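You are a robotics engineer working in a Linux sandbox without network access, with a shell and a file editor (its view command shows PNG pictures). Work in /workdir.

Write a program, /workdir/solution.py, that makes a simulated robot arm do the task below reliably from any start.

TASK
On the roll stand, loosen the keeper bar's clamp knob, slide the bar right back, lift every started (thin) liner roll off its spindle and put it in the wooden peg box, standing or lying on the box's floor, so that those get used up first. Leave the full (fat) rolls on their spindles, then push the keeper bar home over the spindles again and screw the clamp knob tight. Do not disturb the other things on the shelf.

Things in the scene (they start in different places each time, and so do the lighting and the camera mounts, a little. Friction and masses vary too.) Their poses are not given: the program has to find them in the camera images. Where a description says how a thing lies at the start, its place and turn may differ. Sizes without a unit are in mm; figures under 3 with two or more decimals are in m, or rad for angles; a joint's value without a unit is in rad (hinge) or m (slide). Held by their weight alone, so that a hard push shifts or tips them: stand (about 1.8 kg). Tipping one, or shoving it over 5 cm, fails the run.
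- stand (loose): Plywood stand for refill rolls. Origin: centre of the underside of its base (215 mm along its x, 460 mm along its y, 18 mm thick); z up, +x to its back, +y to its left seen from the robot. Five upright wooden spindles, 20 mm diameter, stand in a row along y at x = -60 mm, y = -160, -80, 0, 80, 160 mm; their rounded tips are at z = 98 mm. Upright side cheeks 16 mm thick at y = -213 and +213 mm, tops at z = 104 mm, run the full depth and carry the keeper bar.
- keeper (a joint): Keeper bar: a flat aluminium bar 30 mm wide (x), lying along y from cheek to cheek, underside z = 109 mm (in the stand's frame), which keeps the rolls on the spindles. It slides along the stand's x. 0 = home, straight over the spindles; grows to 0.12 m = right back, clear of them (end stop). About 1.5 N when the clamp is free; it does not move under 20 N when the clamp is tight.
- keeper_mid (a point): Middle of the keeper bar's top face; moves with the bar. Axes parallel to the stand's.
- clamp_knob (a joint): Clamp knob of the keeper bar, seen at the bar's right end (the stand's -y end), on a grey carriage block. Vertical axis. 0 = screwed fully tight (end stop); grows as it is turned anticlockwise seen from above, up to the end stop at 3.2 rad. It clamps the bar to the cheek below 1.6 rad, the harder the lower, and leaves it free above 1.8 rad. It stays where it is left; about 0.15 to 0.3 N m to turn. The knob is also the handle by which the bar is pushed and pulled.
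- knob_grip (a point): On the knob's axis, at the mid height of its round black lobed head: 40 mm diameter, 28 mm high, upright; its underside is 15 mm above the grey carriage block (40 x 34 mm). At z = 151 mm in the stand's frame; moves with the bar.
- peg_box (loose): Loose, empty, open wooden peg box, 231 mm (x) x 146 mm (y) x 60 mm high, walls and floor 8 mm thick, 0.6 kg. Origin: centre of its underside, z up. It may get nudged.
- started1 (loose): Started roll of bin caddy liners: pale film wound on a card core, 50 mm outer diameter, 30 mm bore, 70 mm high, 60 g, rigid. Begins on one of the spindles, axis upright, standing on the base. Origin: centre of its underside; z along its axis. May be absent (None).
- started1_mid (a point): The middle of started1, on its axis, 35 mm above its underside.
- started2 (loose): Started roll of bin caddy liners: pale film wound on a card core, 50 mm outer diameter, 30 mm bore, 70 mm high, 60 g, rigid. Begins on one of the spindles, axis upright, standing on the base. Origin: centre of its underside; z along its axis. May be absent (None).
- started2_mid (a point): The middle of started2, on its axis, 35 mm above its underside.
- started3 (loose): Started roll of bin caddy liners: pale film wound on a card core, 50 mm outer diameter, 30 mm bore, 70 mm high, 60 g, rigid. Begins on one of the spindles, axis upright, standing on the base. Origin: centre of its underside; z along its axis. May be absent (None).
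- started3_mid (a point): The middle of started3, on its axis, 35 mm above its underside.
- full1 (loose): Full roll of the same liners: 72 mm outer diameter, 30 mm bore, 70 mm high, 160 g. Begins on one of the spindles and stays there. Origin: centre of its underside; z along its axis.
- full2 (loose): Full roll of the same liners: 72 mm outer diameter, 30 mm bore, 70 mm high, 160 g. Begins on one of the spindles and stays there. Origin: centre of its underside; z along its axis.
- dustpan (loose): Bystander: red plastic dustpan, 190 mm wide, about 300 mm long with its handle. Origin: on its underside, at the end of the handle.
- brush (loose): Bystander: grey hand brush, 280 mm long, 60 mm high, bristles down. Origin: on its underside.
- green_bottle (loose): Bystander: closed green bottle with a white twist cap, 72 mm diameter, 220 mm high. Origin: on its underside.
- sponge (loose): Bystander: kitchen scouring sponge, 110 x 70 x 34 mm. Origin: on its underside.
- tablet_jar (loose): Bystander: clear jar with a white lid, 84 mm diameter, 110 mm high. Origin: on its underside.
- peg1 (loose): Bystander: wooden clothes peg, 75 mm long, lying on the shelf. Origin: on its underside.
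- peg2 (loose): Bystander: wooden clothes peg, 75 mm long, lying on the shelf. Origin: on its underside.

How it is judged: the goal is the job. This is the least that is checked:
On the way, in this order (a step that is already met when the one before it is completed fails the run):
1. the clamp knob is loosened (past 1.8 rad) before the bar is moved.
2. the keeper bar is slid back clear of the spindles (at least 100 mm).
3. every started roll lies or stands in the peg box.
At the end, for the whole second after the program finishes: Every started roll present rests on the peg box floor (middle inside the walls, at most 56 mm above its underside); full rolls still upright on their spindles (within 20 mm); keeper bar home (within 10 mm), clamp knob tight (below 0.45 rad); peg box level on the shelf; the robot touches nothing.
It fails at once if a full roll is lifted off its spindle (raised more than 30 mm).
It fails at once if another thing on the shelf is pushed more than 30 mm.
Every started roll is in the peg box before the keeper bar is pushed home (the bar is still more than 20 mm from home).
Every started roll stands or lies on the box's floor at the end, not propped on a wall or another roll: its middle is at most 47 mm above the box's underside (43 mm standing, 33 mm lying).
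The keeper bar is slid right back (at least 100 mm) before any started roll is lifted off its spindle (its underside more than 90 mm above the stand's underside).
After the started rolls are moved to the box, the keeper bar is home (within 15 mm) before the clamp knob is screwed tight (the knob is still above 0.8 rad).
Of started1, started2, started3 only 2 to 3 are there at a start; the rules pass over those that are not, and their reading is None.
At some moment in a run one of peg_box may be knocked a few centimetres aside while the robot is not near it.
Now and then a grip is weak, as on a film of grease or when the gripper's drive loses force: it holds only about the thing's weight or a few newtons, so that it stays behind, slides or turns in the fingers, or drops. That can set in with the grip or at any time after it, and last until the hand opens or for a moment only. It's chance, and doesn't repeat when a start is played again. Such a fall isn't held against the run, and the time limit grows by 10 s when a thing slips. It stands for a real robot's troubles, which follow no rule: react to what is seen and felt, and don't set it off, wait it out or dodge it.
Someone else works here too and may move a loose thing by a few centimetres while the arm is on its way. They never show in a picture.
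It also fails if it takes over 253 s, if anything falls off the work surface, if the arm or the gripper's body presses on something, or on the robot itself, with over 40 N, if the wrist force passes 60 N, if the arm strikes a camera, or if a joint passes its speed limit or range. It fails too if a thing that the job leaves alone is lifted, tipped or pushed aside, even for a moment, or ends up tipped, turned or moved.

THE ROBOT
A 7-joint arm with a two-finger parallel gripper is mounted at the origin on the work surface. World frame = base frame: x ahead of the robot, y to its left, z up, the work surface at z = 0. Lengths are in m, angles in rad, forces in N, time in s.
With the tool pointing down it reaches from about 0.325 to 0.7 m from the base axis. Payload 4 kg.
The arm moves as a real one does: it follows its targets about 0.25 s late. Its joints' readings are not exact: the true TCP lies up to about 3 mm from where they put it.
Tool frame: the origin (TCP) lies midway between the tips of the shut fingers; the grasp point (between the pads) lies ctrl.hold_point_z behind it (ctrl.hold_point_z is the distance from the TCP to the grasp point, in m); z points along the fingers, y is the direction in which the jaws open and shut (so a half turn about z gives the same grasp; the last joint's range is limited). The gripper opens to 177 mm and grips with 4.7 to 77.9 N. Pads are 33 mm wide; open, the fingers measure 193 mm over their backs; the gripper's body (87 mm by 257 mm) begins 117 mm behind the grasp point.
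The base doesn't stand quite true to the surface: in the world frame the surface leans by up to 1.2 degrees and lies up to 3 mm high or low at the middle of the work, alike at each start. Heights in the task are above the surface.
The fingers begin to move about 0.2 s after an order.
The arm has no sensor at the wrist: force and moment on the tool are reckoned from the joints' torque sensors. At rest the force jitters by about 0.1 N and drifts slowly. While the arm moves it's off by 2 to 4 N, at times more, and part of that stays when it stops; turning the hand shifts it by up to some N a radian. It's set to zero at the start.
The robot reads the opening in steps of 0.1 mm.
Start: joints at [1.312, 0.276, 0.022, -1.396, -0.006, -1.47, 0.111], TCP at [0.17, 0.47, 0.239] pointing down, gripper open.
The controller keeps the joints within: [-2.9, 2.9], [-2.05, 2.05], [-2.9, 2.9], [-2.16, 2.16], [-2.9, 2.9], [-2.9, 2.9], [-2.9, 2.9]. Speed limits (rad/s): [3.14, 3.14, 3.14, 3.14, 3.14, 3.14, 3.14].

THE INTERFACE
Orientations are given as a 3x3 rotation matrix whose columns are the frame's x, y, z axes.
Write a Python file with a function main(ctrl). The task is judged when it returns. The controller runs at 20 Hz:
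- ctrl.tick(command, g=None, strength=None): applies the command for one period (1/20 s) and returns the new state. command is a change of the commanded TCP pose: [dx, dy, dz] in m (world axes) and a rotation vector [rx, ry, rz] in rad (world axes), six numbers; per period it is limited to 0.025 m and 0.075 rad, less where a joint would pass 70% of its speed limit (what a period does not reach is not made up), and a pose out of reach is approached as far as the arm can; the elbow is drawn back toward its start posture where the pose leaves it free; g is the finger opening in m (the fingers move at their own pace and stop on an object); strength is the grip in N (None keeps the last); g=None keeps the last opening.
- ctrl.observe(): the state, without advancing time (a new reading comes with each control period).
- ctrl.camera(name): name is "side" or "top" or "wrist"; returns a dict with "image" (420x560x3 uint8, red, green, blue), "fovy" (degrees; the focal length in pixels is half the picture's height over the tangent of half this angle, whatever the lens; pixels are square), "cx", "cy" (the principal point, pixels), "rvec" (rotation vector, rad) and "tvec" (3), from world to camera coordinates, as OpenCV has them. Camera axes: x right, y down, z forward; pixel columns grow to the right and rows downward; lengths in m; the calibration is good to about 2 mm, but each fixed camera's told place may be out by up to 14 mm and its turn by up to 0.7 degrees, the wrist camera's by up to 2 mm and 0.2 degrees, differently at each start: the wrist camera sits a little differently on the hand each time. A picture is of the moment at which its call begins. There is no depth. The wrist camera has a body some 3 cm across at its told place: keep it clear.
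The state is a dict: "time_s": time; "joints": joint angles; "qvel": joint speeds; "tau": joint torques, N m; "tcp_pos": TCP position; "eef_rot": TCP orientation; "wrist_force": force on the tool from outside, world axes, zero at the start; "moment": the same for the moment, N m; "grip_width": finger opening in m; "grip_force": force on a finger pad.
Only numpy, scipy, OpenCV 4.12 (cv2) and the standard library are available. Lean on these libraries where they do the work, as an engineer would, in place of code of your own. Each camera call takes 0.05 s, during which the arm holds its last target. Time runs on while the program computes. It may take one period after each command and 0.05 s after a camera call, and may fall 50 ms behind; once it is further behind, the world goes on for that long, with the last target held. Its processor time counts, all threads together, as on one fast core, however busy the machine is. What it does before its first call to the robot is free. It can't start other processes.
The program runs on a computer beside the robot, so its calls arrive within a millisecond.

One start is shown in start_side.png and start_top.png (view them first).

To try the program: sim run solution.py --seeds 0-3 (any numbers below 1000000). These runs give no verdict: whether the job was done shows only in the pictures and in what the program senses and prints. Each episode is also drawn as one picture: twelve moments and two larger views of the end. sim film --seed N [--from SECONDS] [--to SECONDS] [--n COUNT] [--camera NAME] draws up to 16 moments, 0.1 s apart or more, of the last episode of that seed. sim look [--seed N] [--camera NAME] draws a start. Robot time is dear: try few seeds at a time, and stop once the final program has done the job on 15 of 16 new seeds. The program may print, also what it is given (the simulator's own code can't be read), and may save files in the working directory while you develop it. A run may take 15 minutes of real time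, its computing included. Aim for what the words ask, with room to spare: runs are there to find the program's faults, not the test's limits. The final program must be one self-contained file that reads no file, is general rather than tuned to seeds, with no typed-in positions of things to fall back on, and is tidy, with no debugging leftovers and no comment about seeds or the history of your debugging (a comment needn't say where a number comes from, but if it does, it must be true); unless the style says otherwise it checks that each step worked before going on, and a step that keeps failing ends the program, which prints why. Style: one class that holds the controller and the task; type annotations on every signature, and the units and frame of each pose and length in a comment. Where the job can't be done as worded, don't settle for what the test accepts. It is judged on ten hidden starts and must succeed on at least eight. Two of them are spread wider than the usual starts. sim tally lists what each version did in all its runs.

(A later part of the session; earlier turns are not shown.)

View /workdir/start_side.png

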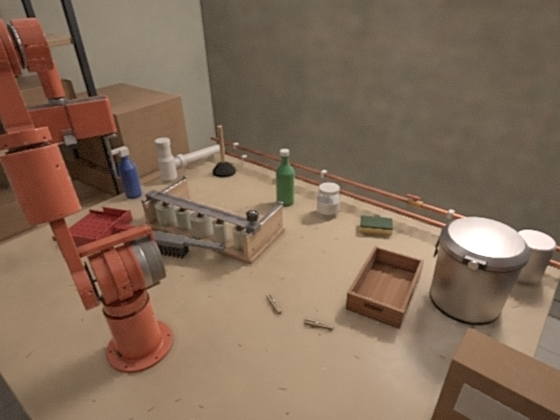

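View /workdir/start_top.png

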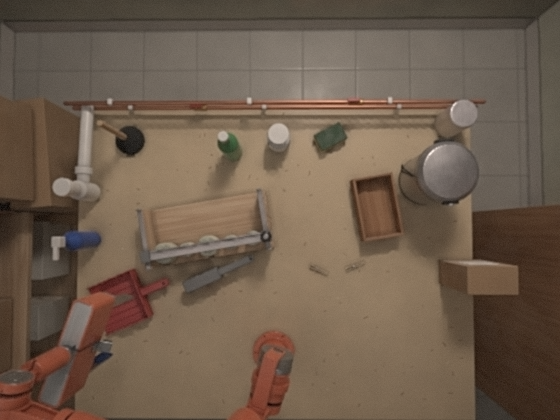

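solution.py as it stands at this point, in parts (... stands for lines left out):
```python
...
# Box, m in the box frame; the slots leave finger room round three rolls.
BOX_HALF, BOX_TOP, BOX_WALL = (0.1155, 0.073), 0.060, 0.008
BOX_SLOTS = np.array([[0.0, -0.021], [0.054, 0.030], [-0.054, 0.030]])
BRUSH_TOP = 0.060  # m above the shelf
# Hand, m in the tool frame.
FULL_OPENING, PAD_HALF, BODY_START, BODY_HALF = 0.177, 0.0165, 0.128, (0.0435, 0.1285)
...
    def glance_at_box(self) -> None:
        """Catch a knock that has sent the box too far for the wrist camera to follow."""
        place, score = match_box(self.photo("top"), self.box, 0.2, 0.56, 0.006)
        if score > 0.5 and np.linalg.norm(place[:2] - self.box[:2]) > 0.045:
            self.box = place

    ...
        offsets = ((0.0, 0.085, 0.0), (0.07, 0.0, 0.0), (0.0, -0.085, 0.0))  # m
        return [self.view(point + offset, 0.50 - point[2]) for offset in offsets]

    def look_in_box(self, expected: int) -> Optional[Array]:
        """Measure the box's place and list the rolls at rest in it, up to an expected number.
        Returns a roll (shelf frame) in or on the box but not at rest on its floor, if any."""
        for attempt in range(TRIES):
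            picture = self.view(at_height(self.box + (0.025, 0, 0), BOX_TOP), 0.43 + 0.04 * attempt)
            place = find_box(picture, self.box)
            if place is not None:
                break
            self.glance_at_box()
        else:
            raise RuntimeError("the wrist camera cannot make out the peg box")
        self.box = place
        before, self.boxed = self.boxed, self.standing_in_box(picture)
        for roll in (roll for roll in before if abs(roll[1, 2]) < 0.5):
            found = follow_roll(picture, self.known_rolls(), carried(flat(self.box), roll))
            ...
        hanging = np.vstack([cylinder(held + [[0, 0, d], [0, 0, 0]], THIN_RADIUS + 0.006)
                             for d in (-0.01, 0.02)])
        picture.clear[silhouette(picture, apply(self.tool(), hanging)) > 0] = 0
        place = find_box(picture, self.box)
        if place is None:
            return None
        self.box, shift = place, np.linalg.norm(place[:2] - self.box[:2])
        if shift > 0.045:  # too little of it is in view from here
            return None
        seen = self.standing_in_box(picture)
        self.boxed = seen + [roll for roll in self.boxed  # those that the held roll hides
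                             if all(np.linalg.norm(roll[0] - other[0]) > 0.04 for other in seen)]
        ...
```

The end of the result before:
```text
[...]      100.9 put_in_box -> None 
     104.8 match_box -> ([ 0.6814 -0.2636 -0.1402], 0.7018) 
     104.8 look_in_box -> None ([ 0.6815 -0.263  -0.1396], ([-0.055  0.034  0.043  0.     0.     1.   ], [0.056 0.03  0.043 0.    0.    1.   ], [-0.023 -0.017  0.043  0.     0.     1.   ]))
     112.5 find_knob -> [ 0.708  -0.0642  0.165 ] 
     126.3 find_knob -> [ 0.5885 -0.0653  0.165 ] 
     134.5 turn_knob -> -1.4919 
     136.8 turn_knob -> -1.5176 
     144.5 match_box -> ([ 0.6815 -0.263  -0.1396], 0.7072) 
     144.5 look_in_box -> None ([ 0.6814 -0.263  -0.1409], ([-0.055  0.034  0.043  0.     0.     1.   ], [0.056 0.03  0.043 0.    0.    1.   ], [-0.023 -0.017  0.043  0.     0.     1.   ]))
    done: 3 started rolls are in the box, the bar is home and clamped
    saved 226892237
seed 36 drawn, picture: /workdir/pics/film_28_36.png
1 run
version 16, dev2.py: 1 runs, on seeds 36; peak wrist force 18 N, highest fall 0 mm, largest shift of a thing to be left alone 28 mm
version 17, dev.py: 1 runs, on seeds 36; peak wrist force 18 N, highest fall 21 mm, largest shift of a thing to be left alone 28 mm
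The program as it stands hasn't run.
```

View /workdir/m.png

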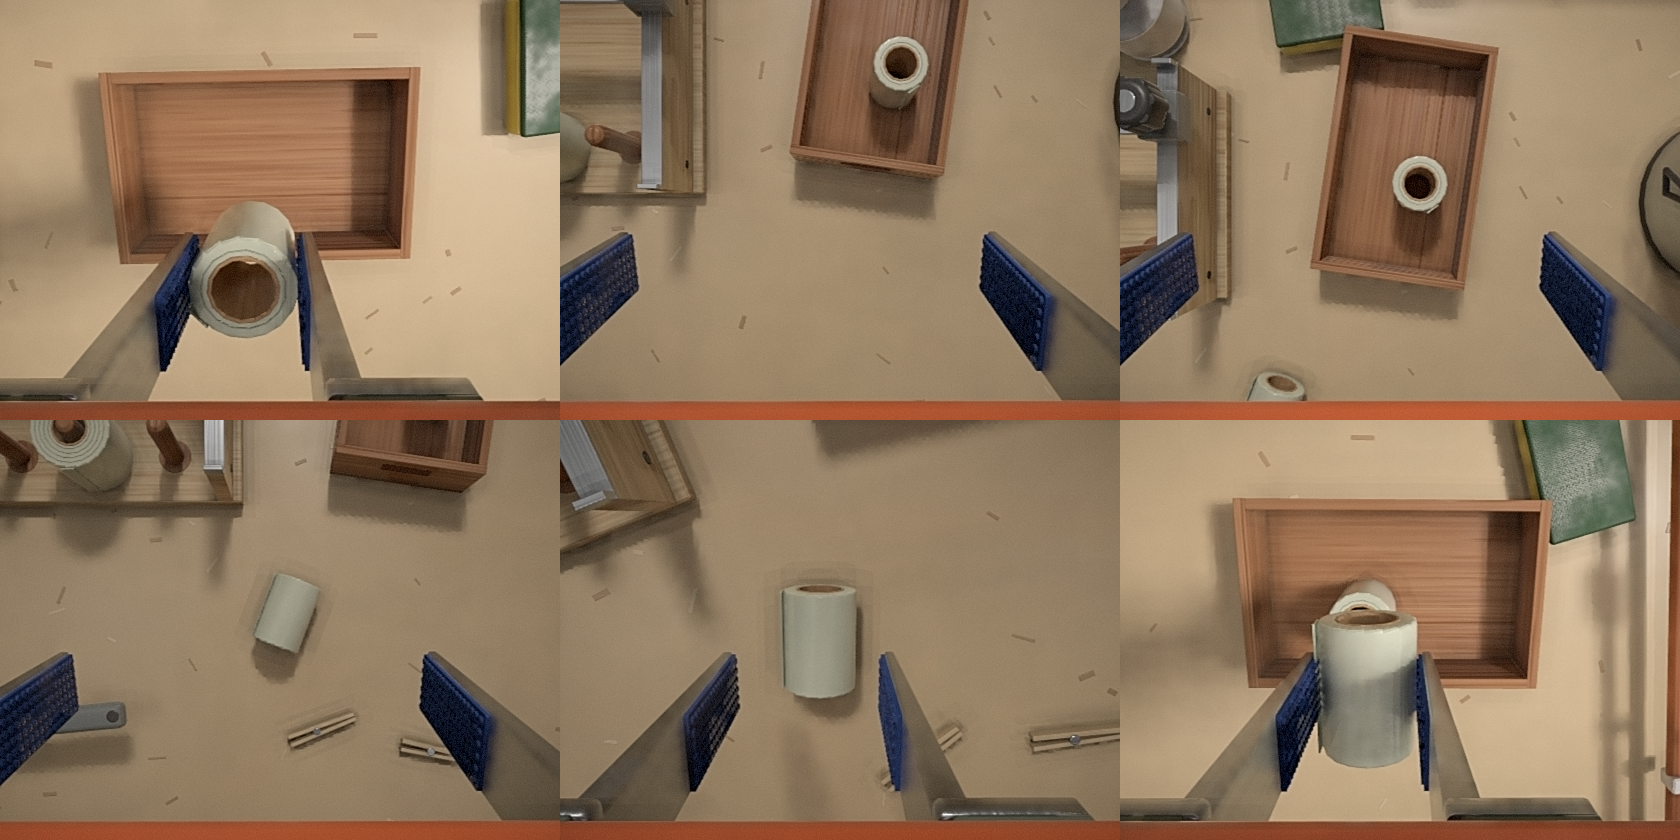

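```bash
cd /workdir; python3 - <<'E'
s=open('solution.py').read()
def rep(a,b):
    global s
    assert s.count(a)==1,a
    s=s.replace(a,b)
def sub(a,b,new):
    global s
    i=s.index(a); j=s.index(b,i); s=s[:i]+new+s[j:]
rep("if score > 0.5 and np.linalg.norm(place[:2] - self.box[:2]) > 0.045:","if score > 0.42 and np.linalg.norm(place[:2] - self.box[:2]) > KNOCKED:")
rep("BRUSH_TOP =","KNOCKED = 0.045  # m; a box that has shifted further is partly out of the wrist camera's view\nBRUSH_TOP =")
sub("    def look_in_box(","        before, self.boxed",'''    def locate_box(self, picture: Picture) -> bool:
        """Update the box's place from a wrist picture; True if that had it well in view."""
        expected, place = self.box, find_box(picture, self.box)
        if place is None:
            return False
        self.box = place
        return bool(np.linalg.norm(place[:2] - expected[:2]) < KNOCKED)

    def look_in_box(self, expected: int) -> Optional[Array]:
        """Measure the box's place and list the rolls at rest in it, up to an expected number.
        Returns a roll (shelf frame) in or on the box but not at rest on its floor, if any."""
        for attempt in range(TRIES):
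            middle = at_height(self.box, BOX_TOP) + (0.025, 0.0, 0.0)
            picture = self.view(middle, 0.43 + 0.03 * attempt)
            if self.locate_box(picture):
                break
            self.glance_at_box()
        else:
            raise RuntimeError("the wrist camera cannot make out the peg box")
''')
sub("        place = find_box(picture, self.box)\n        if place is None:\n            return None","        seen = self","        if not self.locate_box(picture):\n            return None\n")
open('solution.py','w').write(s)
E
awk 'length>100' solution.py; wc -l solution.py; sed -n '/^class RollTask/,/# ---- knob and bar/p' solution.py
```

```bash
cd /workdir; sed -n '/# ---- knob and bar/,$p' solution.py
```

```text
1274 solution.py
class RollTask:
    """Holds the controller and what is known of the scene, and carries out the job."""

    def __init__(self, ctrl: Any) -> None:
        self.ctrl = ctrl
        self.state = ctrl.observe()
        self.shelf = np.eye(4)  # pose of the shelf frame in the world frame
        self.mount = np.eye(4)  # true pose of the wrist camera in its told frame
        self.target = self.tool()  # commanded tool pose, shelf frame
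        self.opening = FULL_OPENING  # commanded, m
        self.strength = ROLL_GRIP_N  # commanded, N
        self.stand = np.zeros(3)  # place
        self.box = np.zeros(3)  # place
        self.slide = 0.0  # of the bar from home, m
        self.full: list[int] = []  # spindles with a full roll
        self.thin: list[int] = []  # spindles with a started roll
        self.boxed: list[Array] = []  # rolls at rest on the box's floor, box frame
        self.clutter = np.zeros((0, 3))  # points on other things near a dropped roll, m, shelf
        self.last_held = np.zeros(3)  # TCP (m, shelf frame) when a roll was last in the hand
        self.free_force = 0.0  # upward force reading (N) just before the knob was gripped
        self.press_force = 0.0  # smoothed excess of the push on the knob over PRESS_N, N
        self.press_lift = 0.0  # accumulated rise of the hand on the knob, m

    # ---- motion

    def tool(self) -> Array:
        """Measured tool pose, shelf frame."""
        world = np.eye(4)
        world[:3, :3], world[:3, 3] = self.state["eef_rot"], self.state["tcp_pos"]
        return np.linalg.inv(self.shelf) @ world

    def step(self, target: Array) -> None:
        """Command a tool pose (shelf frame) close to the last one, for one period."""
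        turn = Rotation.from_matrix(target[:3, :3] @ self.target[:3, :3].T).as_rotvec()
        shift, to_world = target[:3, 3] - self.target[:3, 3], self.shelf[:3, :3]
        self.state = self.ctrl.tick(np.r_[to_world @ shift, to_world @ turn],
                                    self.opening, self.strength)
        self.target = target

    def wait(self, seconds: float) -> None:
        """Hold the commanded pose."""
        for _ in range(round(seconds / PERIOD)):
            self.step(self.target)

    def move(self, goal: Array, speed: float = 0.35,
             abort: Optional[Callable[[], bool]] = None) -> bool:
        """Go straight to a tool pose (shelf frame) at a top speed (m/s); False if aborted.
        The yaw never passes through a half turn, which keeps the last joint in its range."""
        start = self.target
        first, last = (Rotation.from_matrix(p[:3, :3] @ np.diag([1, -1, -1])).as_euler("ZYX")
                       for p in (start, goal))
        shift = goal[:3, 3] - start[:3, 3]
        cruise = max(np.linalg.norm(shift) / speed, np.linalg.norm(last - first) / 1.3, PERIOD)
        ramp = np.hanning(int(min(cruise, 0.1 + speed) / PERIOD) + 3)[1:-1]
        rates = np.convolve(np.ones(int(np.ceil(cruise / PERIOD))), ramp)
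        for share in np.cumsum(rates) / rates.sum():
            turn = Rotation.from_euler("ZYX", first + share * (last - first) + (0, 0, np.pi))
            self.step(pose(start[:3, 3] + share * shift, turn.as_rotvec()))
            if abort is not None and abort():
                return False
        return True

    def settle(self) -> None:
        """Wait until the arm is still."""
        self.wait(0.3)
        for _ in range(20):
            if np.abs(self.state["qvel"]).max() < 0.012:
                return
            self.wait(PERIOD)

    def go(self, goal: Array, speed: float = 0.35) -> None:
        """Move to a tool pose (shelf frame) at a top speed (m/s) and take out what is left."""
        for _ in range(2):
            self.move(goal, speed)
            self.settle()
            actual = self.tool()
            if (np.linalg.norm(actual[:3, 3] - goal[:3, 3]) < 0.0015
                    and np.linalg.norm(actual[:3, :3] - goal[:3, :3]) < 0.01):
                return
            self.target = actual

    def rise(self, z: float, speed: float = 0.25) -> None:
        """Bring the TCP straight up to at least height z (m, shelf frame) at a speed (m/s)."""
        if self.target[2, 3] < z - 0.002:
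            goal = self.target.copy()
            goal[2, 3] = z
            self.move(goal, speed)

    def travel(self, goal: Array) -> None:
        """Go to a tool pose (shelf frame), crossing the shelf above the tallest things."""
        self.rise(TRAVEL_Z)
        above = goal.copy()
        above[:3, 3] = within_reach(at_height(goal[:3, 3], max(goal[2, 3], TRAVEL_Z)))
        if goal[2, 3] < TRAVEL_Z:
            self.move(above)
        self.go(goal)

    def lower(self, goal: Array, speed: float = 0.05, limit: float = 9.0) -> bool:
        """Feel the way down to a tool pose (shelf frame) at a speed (m/s). Stops and returns False
        if the upward force grows by a limit (N), or if a held roll is lost."""
        free, loaded = self.state["wrist_force"][2], self.opening == 0.0

        def hindered() -> bool:
            return self.state["wrist_force"][2] - free > limit or (loaded and self.lost())

        arrived = self.move(goal, speed, hindered)
        for _ in range(6):
            if arrived:
                self.wait(PERIOD)
                arrived = not hindered()
        if not arrived:
            relief = self.target.copy()
            relief[2, 3] = min(self.tool()[2, 3] + 0.001, relief[2, 3] + 0.024)
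            self.step(relief)
            self.wait(0.2)
        return arrived

    def jaws(self, opening: float, strength: Optional[float] = None) -> float:
        """Move the jaws toward an opening (m) with a strength (N); returns where they stop (m)."""
        self.opening, self.strength = opening, strength or self.strength
        self.wait(0.35)
        for _ in range(40):
            before = self.state["grip_width"]
            self.wait(2 * PERIOD)
            if abs(self.state["grip_width"] - before) < 0.0003:
                break
        return self.state["grip_width"]

    # ---- looking

    def photo(self, name: str = "wrist") -> Picture:
        """A picture from a camera; in the wrist's, the hand is marked as blocking the view."""
        shot = self.ctrl.camera(name)
        camera = np.linalg.inv(pose(shot["tvec"], shot["rvec"]) @ self.shelf)
        if name != "wrist":
            return develop(shot, camera)
        picture = develop(shot, camera @ self.mount)
        inner = self.state["grip_width"] / 2 - 0.001
        for side in (-1, 1):
            finger = [(x, side * y, z) for x in (-PAD_HALF - 0.003, PAD_HALF + 0.003)
                      for z, thickness in ((0.003, 0.013), (-BODY_START, 0.034))
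                      for y in (inner, inner + thickness)]
            picture.clear[silhouette(picture, apply(self.tool(), finger)) > 0] = 0
        picture.clear[-32:] = 0
        self.state = self.ctrl.observe()
        return picture

    def view(self, point: Array, distance: float, yaw: float = 0.0) -> Picture:
        """Open the hand and picture a point (m, shelf frame) from a distance (m) above it, with
        the tool at a yaw (rad), so that the point shows in the free part above the fingers."""
        self.rise(TRAVEL_Z)
        self.opening = FULL_OPENING
        tilt = float(np.clip(2.5 * (np.hypot(point[0], point[1]) - 0.37), 0.0, 0.25))
        ahead = distance * np.tan(tilt - 0.08) * np.array([np.cos(yaw), np.sin(yaw), 0.0])
        position = point - ahead + distance * UP - hand((0, 0, 0), yaw, tilt)[:3, :3] @ CAMERA_SEAT
        position[2] = max(position[2], TRAVEL_Z)
        self.move(hand(within_reach(position), yaw, tilt))
        self.settle()
        return self.photo()

    def on_stand(self, x: float, y: float, z: float) -> Array:
        """A point (m, stand frame) in the shelf frame."""
        return apply(flat(self.stand), (x, y, z))

    def knob(self) -> Array:
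        """Middle of the knob's top, m in the shelf frame."""
        return self.on_stand(SPINDLE_X + self.slide, -RAIL_Y, KNOB_TOP)

    def spindle(self, index: int) -> Array:
        """Middle of the top of a roll centred on a spindle, m in the shelf frame."""
        return self.on_stand(SPINDLE_X, SPINDLE_YS[index], ROLL_TOP)

    def survey(self) -> None:
        """Find the stand and the box roughly, anywhere in front of the robot."""
        picture = self.photo("top")
        ahead = (REACH[1] / 2, 0.0, 0.0)
        self.stand, stand_score = match_stand(picture, 0.0, ahead, 0.45, 0.8)
        self.box, box_score = match_box(picture, ahead, 0.55, 1.6, 0.006)
        if min(stand_score, box_score) < 0.2:
            raise RuntimeError("the top camera does not show both the stand and the peg box")

    def glance_at_box(self) -> None:
        """Catch a knock that has sent the box too far for the wrist camera to follow."""
        place, score = match_box(self.photo("top"), self.box, 0.2, 0.56, 0.006)
        if score > 0.42 and np.linalg.norm(place[:2] - self.box[:2]) > KNOCKED:
            self.box = place

    def look_at_stand(self) -> Picture:
        """Measure the place of the stand and the slide of its bar."""
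        for attempt in range(TRIES):
            picture = self.view(self.on_stand(0.0, 0.0, RAIL_TOP), 0.50 + 0.02 * attempt,
                                self.stand[2] + 0.1 * attempt * (-1) ** attempt)
            found = find_stand(picture, self.stand, self.slide)
            if found is not None:
                self.stand, self.slide = found
                return picture
        raise RuntimeError("the wrist camera cannot make out the stand")

    def calibrate(self) -> None:
        """Measure the lean and height of the shelf and the seating of the wrist camera, from an
        overview of the stand and views of the knob from opposite sides."""
        def stand_pose(values: Array) -> Array:
            return pose((values[0], values[1], values[4]), (values[5], values[6], 0.0)) \
                @ flat((0.0, 0.0, values[2]))

        for _ in range(TRIES):
            pictures = [self.look_at_stand()]
            for side in (1, -1):
                self.travel(hand(at_height(self.knob(), KNOB_LOOK_Z + 0.02),
                                 self.stand[2] + side * np.pi / 2))
                pictures.append(self.photo())
            values, share = fit(
                pictures, lambda v, eye: stand_edges(stand_pose(v), v[3], eye),
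                np.r_[self.stand, self.slide, np.zeros(9)],
                [0.02, 0.02, 0.05, 0.01, 0.005, 0.01, 0.01] + 3 * [0.0007] + 3 * [0.0015],
                (14, 8, 4, 2.5), with_mount=True)
            if share > 0.58:
                self.stand, self.slide = values[:3], values[3]
                self.shelf = stand_pose(values) @ np.linalg.inv(flat(self.stand))
                self.target = np.linalg.inv(self.shelf) @ self.target
                self.mount = pose(values[-6:-3], values[-3:])
                return
        raise RuntimeError("the views of the stand do not agree with each other")

    def ring_scores(self, picture: Picture, radius: float) -> Array:
        """For each spindle, how well it shows a roll of a radius (m)."""
        return np.array([find_ring(picture, self.spindle(index), radius, (0.007, 0.007))[1]
                         for index in range(len(SPINDLE_YS))])

    def take_stock(self) -> None:
        """Sort the spindles into those with a full roll, a started roll, or none."""
        for _ in range(TRIES):
            picture = self.look_at_stand()
            full, thin = (self.ring_scores(picture, r) for r in (FULL_RADIUS, THIN_RADIUS))
            if not self.full and np.sum(full > np.maximum(thin, 0.5)) == 2:
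                self.full = list(np.flatnonzero(full > np.maximum(thin, 0.5)))
            if self.full:
                self.thin = [i for i in np.flatnonzero(thin > 0.5) if i not in self.full]
                return
        raise RuntimeError("cannot tell the two full rolls from the started ones")

    def known_rolls(self, rings: int = 2) -> list[Array]:
        """Surface points (m, shelf frame) of each roll on a spindle or at rest in the box; those
        on spindles are widened by their play."""
        bodies = [cylinder(np.array([self.spindle(i) - ROLL_HALF * UP, UP]), radius + 0.004, rings)
                  for spindles, radius in ((self.full, FULL_RADIUS), (self.thin, THIN_RADIUS))
                  for i in spindles]
        return bodies + [apply(flat(self.box), cylinder(r, rings=rings)) for r in self.boxed]

    def obstacles(self, near: Array) -> Array:
        """Upper surface points (m, shelf frame) of the known things near a point."""
        bar_x = SPINDLE_X + self.slide
        stand = [slab(bar_x, 0, BAR_HALF, RAIL_Y, LIP_TOP),
                 slab(bar_x, -RAIL_Y, KNOB_RADIUS, KNOB_RADIUS, KNOB_TOP)]
        stand += [slab(SPINDLE_X, y, 0.008, 0.008, SPINDLE_TOP) for y in SPINDLE_YS]
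        box = []
        for side in (-1, 1):
            stand += [slab(0, side * RAIL_Y, BASE_HALF[0], RAIL_HALF, RAIL_TOP),
                      slab(bar_x, side * RAIL_Y, 0.020, 0.017, LIP_TOP),
                      slab(side * (BASE_HALF[0] - 0.01), 0, 0.01, BASE_HALF[1], BASE_TOP),
                      slab(0, side * BASE_HALF[1], BASE_HALF[0], 0.0, BASE_TOP)]
            wall = BOX_WALL / 2
            box += [slab(side * (BOX_HALF[0] - wall), 0, wall, BOX_HALF[1], BOX_TOP),
                    slab(0, side * (BOX_HALF[1] - wall), BOX_HALF[0], wall, BOX_TOP)]
        points = np.vstack([apply(flat(self.stand), np.vstack(stand)),
                            apply(flat(self.box), np.vstack(box)), *self.known_rolls(6),
                            self.clutter])
        return points[np.linalg.norm(points[:, :2] - near[:2], axis=1) < 0.22]

    def in_box_frame(self, roll: Array) -> Array:
        """A roll (shelf frame) in the box frame."""
        return carried(np.linalg.inv(flat(self.box)), roll)

    def rests_in_box(self, roll: Array) -> bool:
        """Whether a roll (shelf frame) stands or lies on the box's floor."""
        middle, axis = self.in_box_frame(roll)
        inside = np.all(np.abs(middle[:2]) < np.subtract(BOX_HALF, BOX_WALL + 0.015))
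        standing = abs(axis[2]) > 0.97 and middle[2] < BOX_WALL + ROLL_HALF + 0.006
        lying = abs(axis[2]) < 0.3 and middle[2] < BOX_WALL + THIN_RADIUS + 0.009
        return bool(inside and (standing or lying))

    def standing_in_box(self, picture: Picture) -> list[Array]:
        """The rolls (box frame) that a picture shows upright on the box's floor."""
        rolls, rest = [], Picture(**vars(picture))
        room = np.subtract(BOX_HALF, BOX_WALL + THIN_RADIUS - 0.003)
        while True:
            roll, score = find_ring(rest, at_height(self.box, BOX_WALL + 2 * ROLL_HALF),
                                    THIN_RADIUS, room, self.box[2])
            if score < 0.6:
                return rolls
            rolls.append(self.in_box_frame(roll))
            top = cylinder(roll)[24:]
            rest.film = np.where(silhouette(picture, top) > 0, np.float32(0), rest.film)

    def side_views(self, point: Array) -> list[Picture]:
        """Pictures of a point (m, shelf frame) from three sides."""
        offsets = ((0.0, 0.085, 0.0), (0.07, 0.0, 0.0), (0.0, -0.085, 0.0))  # m
        return [self.view(point + offset, 0.50 - point[2]) for offset in offsets]

    def locate_box(self, picture: Picture) -> bool:
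        """Update the box's place from a wrist picture; True if that had it well in view."""
        expected, place = self.box, find_box(picture, self.box)
        if place is None:
            return False
        self.box = place
        return bool(np.linalg.norm(place[:2] - expected[:2]) < KNOCKED)

    def look_in_box(self, expected: int) -> Optional[Array]:
        """Measure the box's place and list the rolls at rest in it, up to an expected number.
        Returns a roll (shelf frame) in or on the box but not at rest on its floor, if any."""
        for attempt in range(TRIES):
            middle = at_height(self.box, BOX_TOP) + (0.025, 0.0, 0.0)
            picture = self.view(middle, 0.43 + 0.03 * attempt)
            if self.locate_box(picture):
                break
            self.glance_at_box()
        else:
            raise RuntimeError("the wrist camera cannot make out the peg box")
        before, self.boxed = self.boxed, self.standing_in_box(picture)
        for roll in (roll for roll in before if abs(roll[1, 2]) < 0.5):
            found = follow_roll(picture, self.known_rolls(), carried(flat(self.box), roll))
            if found is not None and self.rests_in_box(found):
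                self.boxed.append(self.in_box_frame(found))
        leftover = cv2.morphologyEx((loose_film(picture, self.known_rolls()) > 0).astype(np.uint8),
                                    cv2.MORPH_OPEN, np.ones((5, 5)))
        leftover &= silhouette(picture, apply(flat(self.box), slab(0, 0, *BOX_HALF, BOX_TOP)))
        if leftover.sum() < 500:  # px
            return None
        if len(self.boxed) >= expected:  # one of them is not as level as it looked
            self.boxed = [roll for roll in self.boxed if np.sum(leftover & silhouette(
                picture, apply(flat(self.box), cylinder(roll, THIN_RADIUS + 0.012)))) < 150]
        pictures = self.side_views(at_height(self.box, BOX_TOP))
        while len(self.boxed) < expected:
            roll = find_loose_roll(pictures, self.known_rolls(), self.box, BOX_HALF[0])
            if roll is None:
                break
            found = self.in_box_frame(roll)
            if not self.rests_in_box(roll):
                self.boxed += [under for under in before  # hidden by the roll on top of it
                               if np.linalg.norm(under[0, :2] - found[0, :2]) < 0.04
                               and found[0, 2] - under[0, 2] > 0.04
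                               and all(np.linalg.norm(under[0] - r[0]) > 0.04 for r in self.boxed)]
                return roll
            self.boxed.append(found)
        return None

    def search(self) -> Optional[Array]:
        """Seek a dropped roll (shelf frame), starting where it left the hand."""
        x, y = grid((0.35, 0.35), 0.005)
        for offset in ((0.0, 0.0), (0.2, 0.0), (0.0, -0.3), (0.0, 0.3), (-0.15, 0.0)):  # m
            around = at_height(self.last_held[:2] + offset, THIN_RADIUS)
            picture = self.view(around, 0.58)
            points = around + np.dstack([x, y, 0 * x])
            film = np.maximum(loose_film(picture, self.known_rolls()), 0)
            votes = sample(cv2.blur(film, (31, 31)), project(picture, points))
            roll = self.stacked([picture])
            if roll is None and votes.max() > 0.35:
                around = points.reshape(-1, 3)[votes.argmax()]
                pictures = self.side_views(around)
                self.clutter = self.grey_things(pictures, around)
                roll = self.stacked(pictures)
                if roll is None:
                    roll = find_loose_roll(pictures, self.known_rolls(), around, 0.08)
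            if roll is not None:
                return roll
        return None

    def stacked(self, pictures: Sequence[Picture]) -> Optional[Array]:
        """A thin roll (shelf frame) that a slanting view shows standing on top of a full one."""
        for picture in pictures:
            for top in map(self.spindle, self.full):
                roll, score = find_ring(picture, top + 2 * ROLL_HALF * UP, THIN_RADIUS,
                                        (0.007, 0.007))
                if score > max(0.6, find_ring(picture, top, FULL_RADIUS, (0.007, 0.007))[1] + 0.15):
                    return roll
        return None

    def grey_things(self, pictures: Sequence[Picture], near: Array) -> Array:
        """Points (m, shelf frame) round a point, off the stand and at the height of the brush,
        that all the pictures show as grey."""
        points = slab(near[0], near[1], 0.12, 0.12, BRUSH_TOP)
        grey = np.all([sample(picture.edges[METAL] * picture.clear,
                              project(picture, points)[None])[0] > 0.7 for picture in pictures], 0)
        off_stand = side_gap(apply(np.linalg.inv(flat(self.stand)), points), *BASE_HALF) > 0.015
        return points[grey & off_stand]

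    # ---- knob and bar
```

```text
    # ---- knob and bar

    def grip_knob(self, turn: float) -> Array:
        """Grip the knob with the tool's x at a turn (rad) from the stand's. Returns the TCP
        position (m, shelf frame) of the grip."""
        for _ in range(TRIES):
            self.opening = 0.062
            above = hand(at_height(self.knob(), KNOB_LOOK_Z), self.stand[2] + turn)
            near = np.linalg.norm(self.target[:2, 3] - above[:2, 3]) < 0.02
            (self.go if near else self.travel)(above)
            knob = find_knob(self.photo(), self.knob())
            if knob is not None:
                self.go(hand(at_height(knob, KNOB_TOP + 0.012), self.stand[2] + turn), 0.1)
                if self.lower(hand(at_height(knob, KNOB_GRIP_Z), self.stand[2] + turn)):
                    self.free_force = self.state["wrist_force"][2]
                    self.press_force = self.press_lift = 0.0
                    if abs(self.jaws(0.0, KNOB_GRIP_N) - 2 * KNOB_RADIUS) < 0.005:
                        return self.target[:3, 3].copy()
                self.release_knob()
            self.look_at_stand()
        raise RuntimeError("cannot get hold of the clamp knob")

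    def release_knob(self) -> None:
        """Let go of the knob and rise clear of it."""
        self.jaws(0.062)
        self.rise(KNOB_LOOK_Z, 0.12)

    def step_on_knob(self, position: Array, turn: float) -> None:
        """One period with the TCP at a position (m, shelf frame) and the tool at a turn (rad)
        from the stand's x, yielding vertically so as to bear lightly on the knob."""
        excess = self.state["wrist_force"][2] - self.free_force - PRESS_N
        self.press_force += 0.25 * (excess - self.press_force)
        self.press_lift = float(np.clip(self.press_lift + 4e-6 * excess, -0.003, 0.003))
        lift = self.press_lift + 1.0e-4 * self.press_force
        self.step(hand(position + lift * UP, self.stand[2] + turn))

    def turn_knob(self, position: Array, start: float, end: float, brisk: float,
                  fresh: bool) -> Optional[float]:
        """Turn the knob, held at a position (m, shelf frame), from one tool turn to another (rad
        from the stand's x), briskly for a first part (rad); fresh: it has only just been gripped.
        Returns the turn at which it met resistance, if it did."""
        sign, turn = np.sign(end - start), start
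        torques = [-sign * self.state["tau"][6]]
        while sign * (end - turn) > 0:
            turn += sign * PERIOD * (0.8 if abs(turn - start) < brisk else 0.3)
            self.step_on_knob(position, turn)
            torques.append(-sign * self.state["tau"][6])
            now = np.mean(torques[-2:])
            stuck = fresh and len(torques) < 20 and now - torques[0] > STUCK_NM
            if stuck or (len(torques) > 13 and now - np.median(torques[7:-4][-16:]) > STOP_NM):
                x_axis = flat(self.stand)[:3, :3].T @ self.tool()[:3, 0]
                met = float(np.arctan2(x_axis[1], x_axis[0]))
                self.spin(position, turn, met - sign * 0.02, 1.4)
                return met
        return None

    def spin(self, position: Array, start: float, end: float, rate: float) -> None:
        """Turn the hand on the knob at a position (m, shelf frame) from one turn to another (rad
        from the stand's x) at a rate (rad/s), and come to rest."""
        for turn in np.linspace(start, end, int(abs(end - start) / rate / PERIOD) + 2)[1:]:
            self.step_on_knob(position, turn)
        for _ in range(6):
            self.step_on_knob(position, end)

    def screw_knob(self, sign: int) -> tuple[Array, float]:
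        """Turn the knob anticlockwise (+1) or clockwise (-1) to its end stop and keep hold of it.
        The stop counts once it is felt twice at the same angle, which a slipping grip cannot
        feign. Returns the TCP position (m, shelf frame) and tool turn (rad from the stand's x)."""
        start = -sign * np.pi / 2
        for attempt in range(TRIES):
            position = self.grip_knob(start)
            self.spin(position, start, start, 1.0)
            met = self.turn_knob(position, start, start + sign * (KNOB_TRAVEL + 0.3),
                                 0.0 if attempt else KNOB_TRAVEL - 0.55, True)
            if met is not None:
                self.spin(position, met - sign * 0.02, met - sign * 0.28, 0.8)
                again = self.turn_knob(position, met - sign * 0.28, met + sign * 0.2, 0.0, False)
                if again is not None and abs(again - met) < 0.12:
                    return position, again - sign * 0.02
            print("the knob's end stop was not felt; gripping again")
            self.release_knob()
        raise RuntimeError("the clamp knob does not turn to its end stop")

    def push_bar(self, position: Array, turn: float, goal: float) -> None:
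        """Slide the bar to a goal (m from home) by the knob, held at a position (m, shelf frame)
        and turn (rad from the stand's x); then let go."""
        along = flat(self.stand)[:3, 0]
        distance = goal - self.slide + np.sign(goal - self.slide) * 0.0025
        free = self.state["wrist_force"] @ along
        rates = np.convolve(np.ones(int(abs(distance) / 0.045 / PERIOD) + 1), np.hanning(9))
        shift = 0.0
        for shift in distance * np.r_[np.cumsum(rates) / rates.sum(), np.ones(8)]:
            self.step_on_knob(position + shift * along, turn)
            if abs(self.state["wrist_force"] @ along - free) > 14.0:
                break
        self.slide = float(np.clip(self.slide + shift, 0.0, BAR_TRAVEL))
        self.release_knob()

    def bring_bar(self, goal: float) -> None:
        """See that the free bar is at a goal (m from home), pushing it there as needed."""
        for _ in range(TRIES):
            self.look_at_stand()
            if abs(self.slide - goal) < 0.005:
                return
            self.push_bar(self.grip_knob(np.pi / 2), np.pi / 2, goal)
        raise RuntimeError("the keeper bar does not slide to the end of its travel")

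    def open_keeper(self) -> None:
        """Loosen the knob and slide the bar right back."""
        position, turn = self.screw_knob(+1)
        self.spin(position, turn, turn - 0.15, 0.6)
        self.push_bar(position, turn - 0.15, BAR_TRAVEL)
        self.bring_bar(BAR_TRAVEL)

    def close_keeper(self) -> None:
        """Push the bar home and screw the knob tight."""
        self.bring_bar(0.0)
        self.screw_knob(-1)
        self.release_knob()
        self.look_at_stand()
        if abs(self.slide) > 0.008:
            raise RuntimeError("the keeper bar left home while the knob was tightened")

    # ---- rolls

    def holding(self) -> bool:
        """Whether the closed jaws are kept apart by a roll; notes where that last was so."""
        held = self.state["grip_width"] > 2 * THIN_RADIUS - 0.006
        if held:
            self.last_held = self.tool()[:3, 3]
        return held

    def lost(self) -> bool:
        """Whether the roll has left the hand."""
        return not self.holding()

    def close_on(self, roll: Array, size: float) -> Optional[Array]:
        """Close on a roll (shelf frame) that is a size (m) across. Returns it in the tool frame."""
        if abs(self.jaws(0.0, ROLL_GRIP_N) - size) > 0.007:
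            return None
        held = carried(np.linalg.inv(self.tool()), roll)
        held[0, 1] = 0.0  # the jaws have centred it
        return held

    def sag(self, picture: Picture, held: Array) -> float:
        """How far (m) a picture shows an upright held roll (tool frame) to have slid down."""
        picture = Picture(**{**vars(picture), "clear": 1.0})
        top = apply(self.tool(), held[0]) + ROLL_HALF * UP
        drops = np.arange(-0.004, GRIP_DEPTH, 0.002)
        scores = [find_ring(picture, top - d * UP, THIN_RADIUS, (0.001, 0.001))[1] for d in drops]
        return float(drops[np.argmax(scores)]) if max(scores) > 0.45 else GRIP_DEPTH

    def lift_from_spindle(self, index: int) -> Optional[Array]:
        """Lift the started roll off a spindle. Returns it in the tool frame, or None if the stand
        has to be looked at again."""
        top, yaw = self.spindle(index), self.stand[2] + np.pi / 2
        above, opening = hand(top + 0.04 * UP, yaw), 2 * THIN_RADIUS + 0.024
        self.last_held, self.opening = top, opening
        self.travel(above)
        for _ in range(TRIES):
            roll, score = find_ring(self.photo(), top, THIN_RADIUS, (0.02, 0.02))
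            if score < 0.5 or np.linalg.norm(roll[0, :2] - top[:2]) > 0.009:
                print("the roll is not where it was seen")
                return None
            self.move(hand(at_height(roll[0], SPINDLE_TOP + 0.01), yaw), 0.1)
            grip = hand(at_height(roll[0], ROLL_TOP - GRIP_DEPTH), yaw)
            held = self.close_on(roll, 2 * THIN_RADIUS) if self.lower(grip) else None
            if held is not None:
                self.move(hand(at_height(top, grip[2, 3] + 0.006), yaw), 0.04)
                self.move(hand(at_height(top, CARRY_Z), yaw), 0.12)
                self.wait(0.25)
                if self.holding() and self.sag(self.photo(), held) < 0.013:
                    return held
                print("the roll slipped on its way off the spindle")
                if self.holding():
                    self.lower(hand(at_height(top, ROLL_TOP - 0.015), yaw), 0.05, 6.0)
            self.jaws(opening)
            self.go(above, 0.12)
        return None

    def way_out(self, roll: Array) -> Array:
        """Level shift (m, shelf frame) that brings a roll (shelf frame) out from under the bar."""
        middle, axis = carried(np.linalg.inv(flat(self.stand)), roll)
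        offset = middle[0] - SPINDLE_X - self.slide
        overlap = half_extent(axis)[0] + BAR_HALF + 0.006 - abs(offset)
        under = abs(middle[1]) < RAIL_Y and middle[2] < BAR_BOTTOM
        return np.sign(offset) * max(overlap, 0.0) * under * flat(self.stand)[:3, 0]

    def plan_grip(self, roll: Array) -> tuple[Array, float, float]:
        """The roomiest grip of a loose roll (shelf frame): the tool pose (shelf frame), the size
        of the roll across the jaws (m) and the opening (m) to come down with."""
        middle, axis = roll
        heading, level = np.arctan2(axis[1], axis[0]), np.hypot(axis[0], axis[1])
        z = middle[2] - 0.007  # low enough to hold a lying roll, high enough to pass over a peg
        if level < 0.2:
            z = middle[2] + ROLL_HALF - GRIP_DEPTH
            ways = [(yaw, 2 * THIN_RADIUS, 0.0) for yaw in np.arange(12) * np.pi / 12]
        else:  # yaw (rad), size across the jaws (m), offset along the axis (m)
            ways = [(heading, 2 * THIN_RADIUS, along) for along in (0.0, -0.015, 0.015)]
            if level > 0.97:
                ways.append((heading + np.pi / 2, 2 * ROLL_HALF, 0.0))
        tops, bearing, options = self.obstacles(middle), np.arctan2(middle[1], middle[0]), []
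        path = [pose(share * self.way_out(roll)) for share in (0.0, 0.5, 1.0)]
        for (yaw, size, along), play, side, lift in product(
                ways, (0.022, 0.012), (0.0, -1 / 3, 1 / 3), (0.0, 0.004 if level > 0.9 else 0.012)):
            tool = hand(at_height(middle, z + lift) + along * axis,
                        bearing + (yaw - bearing + np.pi / 2) % np.pi - np.pi / 2)
            tool[:3, 3] += side * play * tool[:3, 1]
            gap = min((0.5 - abs(side)) * play,
                      *(clearance(shift @ tool, size + play, tops) for shift in path))
            merit = gap - 0.2 * lift - 0.3 * abs(along) - 0.1 * (size - 2 * THIN_RADIUS)
            options.append((merit, gap, tool, size, size + play))
        _, gap, tool, size, opening = max(options, key=lambda option: option[0])
        if gap < -0.003:
            raise RuntimeError("a dropped roll lies where the fingers have no room")
        tool, lean = leaned(tool)
        if lean > 0.55:
            raise RuntimeError("a dropped roll lies out of reach")
        return tool, size, opening

    def lift_loose(self, roll: Array) -> Optional[Array]:
        """Pick up a dropped or propped roll (shelf frame). Returns it in the tool frame, or None
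        if it has to be sought again."""
        self.last_held = roll[0]
        for _ in range(TRIES):
            tool, _, opening = self.plan_grip(roll)
            if np.linalg.norm(self.target[:3, 3] - tool[:3, 3]) > 0.1:
                self.rise(TRAVEL_Z)
                self.opening = opening
                self.travel(pose(APPROACH * UP) @ tool)
            roll = follow_roll(self.photo(), self.known_rolls(), roll)
            if roll is None:
                print("the dropped roll has moved on")
                return None
            tool, size, self.opening = self.plan_grip(roll)
            above, opening = pose(APPROACH * UP) @ tool, self.opening
            self.go(above)
            held = self.close_on(roll, size) if self.lower(tool, 0.045, 7.0) else None
            if held is not None:
                drawn = pose(self.way_out(roll))
                self.move(drawn @ pose(0.003 * UP) @ tool, 0.05)
                above = drawn @ above
                self.move(above, 0.1)
                self.wait(0.25)
                if self.holding():
                    self.rise(CARRY_Z)
                    return held
                print("the dropped roll slipped out of the fingers")
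            self.jaws(opening)
            self.go(above, 0.12)
        return None

    def box_yaw(self, turn: float) -> float:
        """Tool yaw (rad, shelf frame) at a turn (rad) from the box's x, or as near to that as the
        last joint's range allows."""
        return min(self.box[2] + turn, np.arctan2(self.box[1], self.box[0]) + 2.6)

    def plan_drop(self, held: Array, extra: Array) -> Array:
        """Tool pose (shelf frame) that sets a held roll (tool frame) on a free part of the box's
        floor, keeping clear of extra obstacle points (m, shelf frame) too."""
        tops, options = np.vstack([self.obstacles(self.box), extra]), []
        opening = self.state["grip_width"] + 0.012
        x, y = grid((0.075, 0.033), 0.011)
        spots = np.vstack([BOX_SLOTS, np.c_[x.ravel(), y.ravel()]])
        for turn in (np.pi / 2, 0.0):
            for rank, spot in enumerate(spots):
                floor = apply(flat(self.box), (*spot, BOX_WALL))
                tool, lean = leaned(hand(floor + ROLL_HALF * UP, self.box_yaw(turn)))
                middle, axis = carried(tool, held)
                tool[:3, 3] += floor + half_extent(axis)[2] * UP - middle
                if lean < 0.25:
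                    room = clearance(tool, opening, tops, held) - 0.02 * lean
                    if room > 0.007 and rank < len(BOX_SLOTS):
                        return tool
                    options.append((room, tool))
            room, tool = max(options, key=lambda option: option[0], default=(-1.0, None))
            if room > 0.003:
                break
        if room < -0.002:
            raise RuntimeError("there is no room within reach on the box's floor")
        return tool

    def carry_to_box(self, higher: float) -> bool:
        """Carry the held roll along the row of spindles, past the knob, to its viewing height over
        the box, or higher (m). False if it fell."""
        here = apply(np.linalg.inv(flat(self.stand)), self.target[:3, 3])
        past_cheek, goals = -RAIL_Y - 0.045, []
        if here[1] > past_cheek - 0.02:
            self.glance_at_box()
            self.rise(TRAVEL_Z if here[0] > SPINDLE_X + 0.04 else CARRY_Z)
            corner = self.on_stand(SPINDLE_X - 0.018, past_cheek, self.target[2, 3])
            goals.append(hand(within_reach(corner), self.stand[2] + np.pi / 2))
        over_box = apply(flat(self.box), (0.0, -0.025, CARRY_Z + 0.02 + higher))
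        goals.append(hand(within_reach(over_box), self.box_yaw(np.pi / 2)))
        return all(self.move(goal, 0.22, self.lost) for goal in goals)

    def unexplained(self, picture: Picture) -> Array:
        """Points (m, shelf frame) over the box where a picture shows film of no listed roll."""
        points = apply(flat(self.box), slab(0, 0, *BOX_HALF, BOX_TOP))
        evidence = cv2.erode(loose_film(picture, self.known_rolls()), np.ones((15, 15)))
        return points[sample(evidence, project(picture, points)[None])[0] > 0.5]

    def aim_drop(self, held: Array, shun: Array) -> Optional[Array]:
        """From over the box, look where it is now and choose the tool pose (shelf frame) for
        setting down a held roll (tool frame) away from points to shun (m, shelf frame). None if
        the box needs another look."""
        self.settle()
        picture = self.photo()
        if abs(held[1, 2]) > 0.97:
            held = held + [[0, 0, min(self.sag(picture, held), 0.025)], [0, 0, 0]]
        hanging = np.vstack([cylinder(held + [[0, 0, d], [0, 0, 0]], THIN_RADIUS + 0.006)
                             for d in (-0.01, 0.02)])
        picture.clear[silhouette(picture, apply(self.tool(), hanging)) > 0] = 0
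        if not self.locate_box(picture):
            return None
        seen = self.standing_in_box(picture)
        self.boxed = seen + [roll for roll in self.boxed  # those that the held roll hides
                             if all(np.linalg.norm(roll[0] - other[0]) > 0.04 for other in seen)]
        return self.plan_drop(held, np.vstack([self.unexplained(picture), shun]))

    def put_in_box(self, held: Array) -> None:
        """Take a held roll (tool frame) to the box and set it down on the floor."""
        shun = np.zeros((0, 3))
        for attempt in range(TRIES):
            tool = self.aim_drop(held, shun) if self.carry_to_box(0.03 * attempt) else None
            if tool is not None and self.move(pose(APPROACH * UP) @ tool, 0.2, self.lost):
                self.wait(0.3)
                if self.lower(pose(0.008 * UP) @ tool, 0.06, 6.0):
                    self.lower(pose(-0.014 * UP) @ tool, 0.02, 4.0)
                if self.holding() and self.target[2, 3] - tool[2, 3] < GRIP_DEPTH:
                    roll = carried(self.tool(), held)
                    if self.rests_in_box(roll):
                        self.boxed.append(self.in_box_frame(roll))
                    self.jaws(self.state["grip_width"] + 0.012)
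                    self.rise(self.target[2, 3] + 0.04, 0.1)
                    return
                shun = at_height(tool[:3, 3], 0.0)[None]
            if self.lost():
                print("the roll fell on its way into the box")
                self.rise(TRAVEL_Z)
                return
            self.rise(CARRY_Z, 0.1)
        raise RuntimeError("cannot set the roll down in the peg box")

    def fill_box(self, total: int, stray: Optional[Array] = None) -> None:
        """Work until a total of started rolls is seen at rest on the box's floor. stray is a roll
        (shelf frame) already known to be out of place."""
        for _ in range(total + 2 * TRIES):
            if stray is None and len(self.boxed) >= total:
                return
            if stray is None:
                self.take_stock()
                if len(self.boxed) + len(self.thin) < total:
                    stray = self.search()
            if stray is not None:
                held = None if self.rests_in_box(stray) else self.lift_loose(stray)
            elif self.thin:
                held = self.lift_from_spindle(self.thin.pop(0))
            else:
                raise RuntimeError("a started roll is neither in the box nor anywhere in sight")
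            if held is not None:
                self.put_in_box(held)
            if held is not None or stray is not None:
                stray = self.look_in_box(total - len(self.thin))
        if stray is not None or len(self.boxed) < total:
            raise RuntimeError("the started rolls keep failing to reach the box")

    def run(self) -> None:
        """The whole job."""
        self.survey()
        self.calibrate()
        self.open_keeper()
        self.take_stock()
        total = len(self.thin)
        if total not in (2, 3):
            raise RuntimeError(f"{total} started rolls were seen, where there are two or three")
        self.fill_box(total)
        self.close_keeper()
        self.fill_box(total, self.look_in_box(total))
        print(f"done: {total} started rolls are in the box, the bar is home and clamped")


def main(ctrl: Any) -> None:
    """Entry point: do the job, or say why it was given up."""
    try:
        RollTask(ctrl).run()
    except RuntimeError as reason:
        print(f"stopped: {reason}")
```

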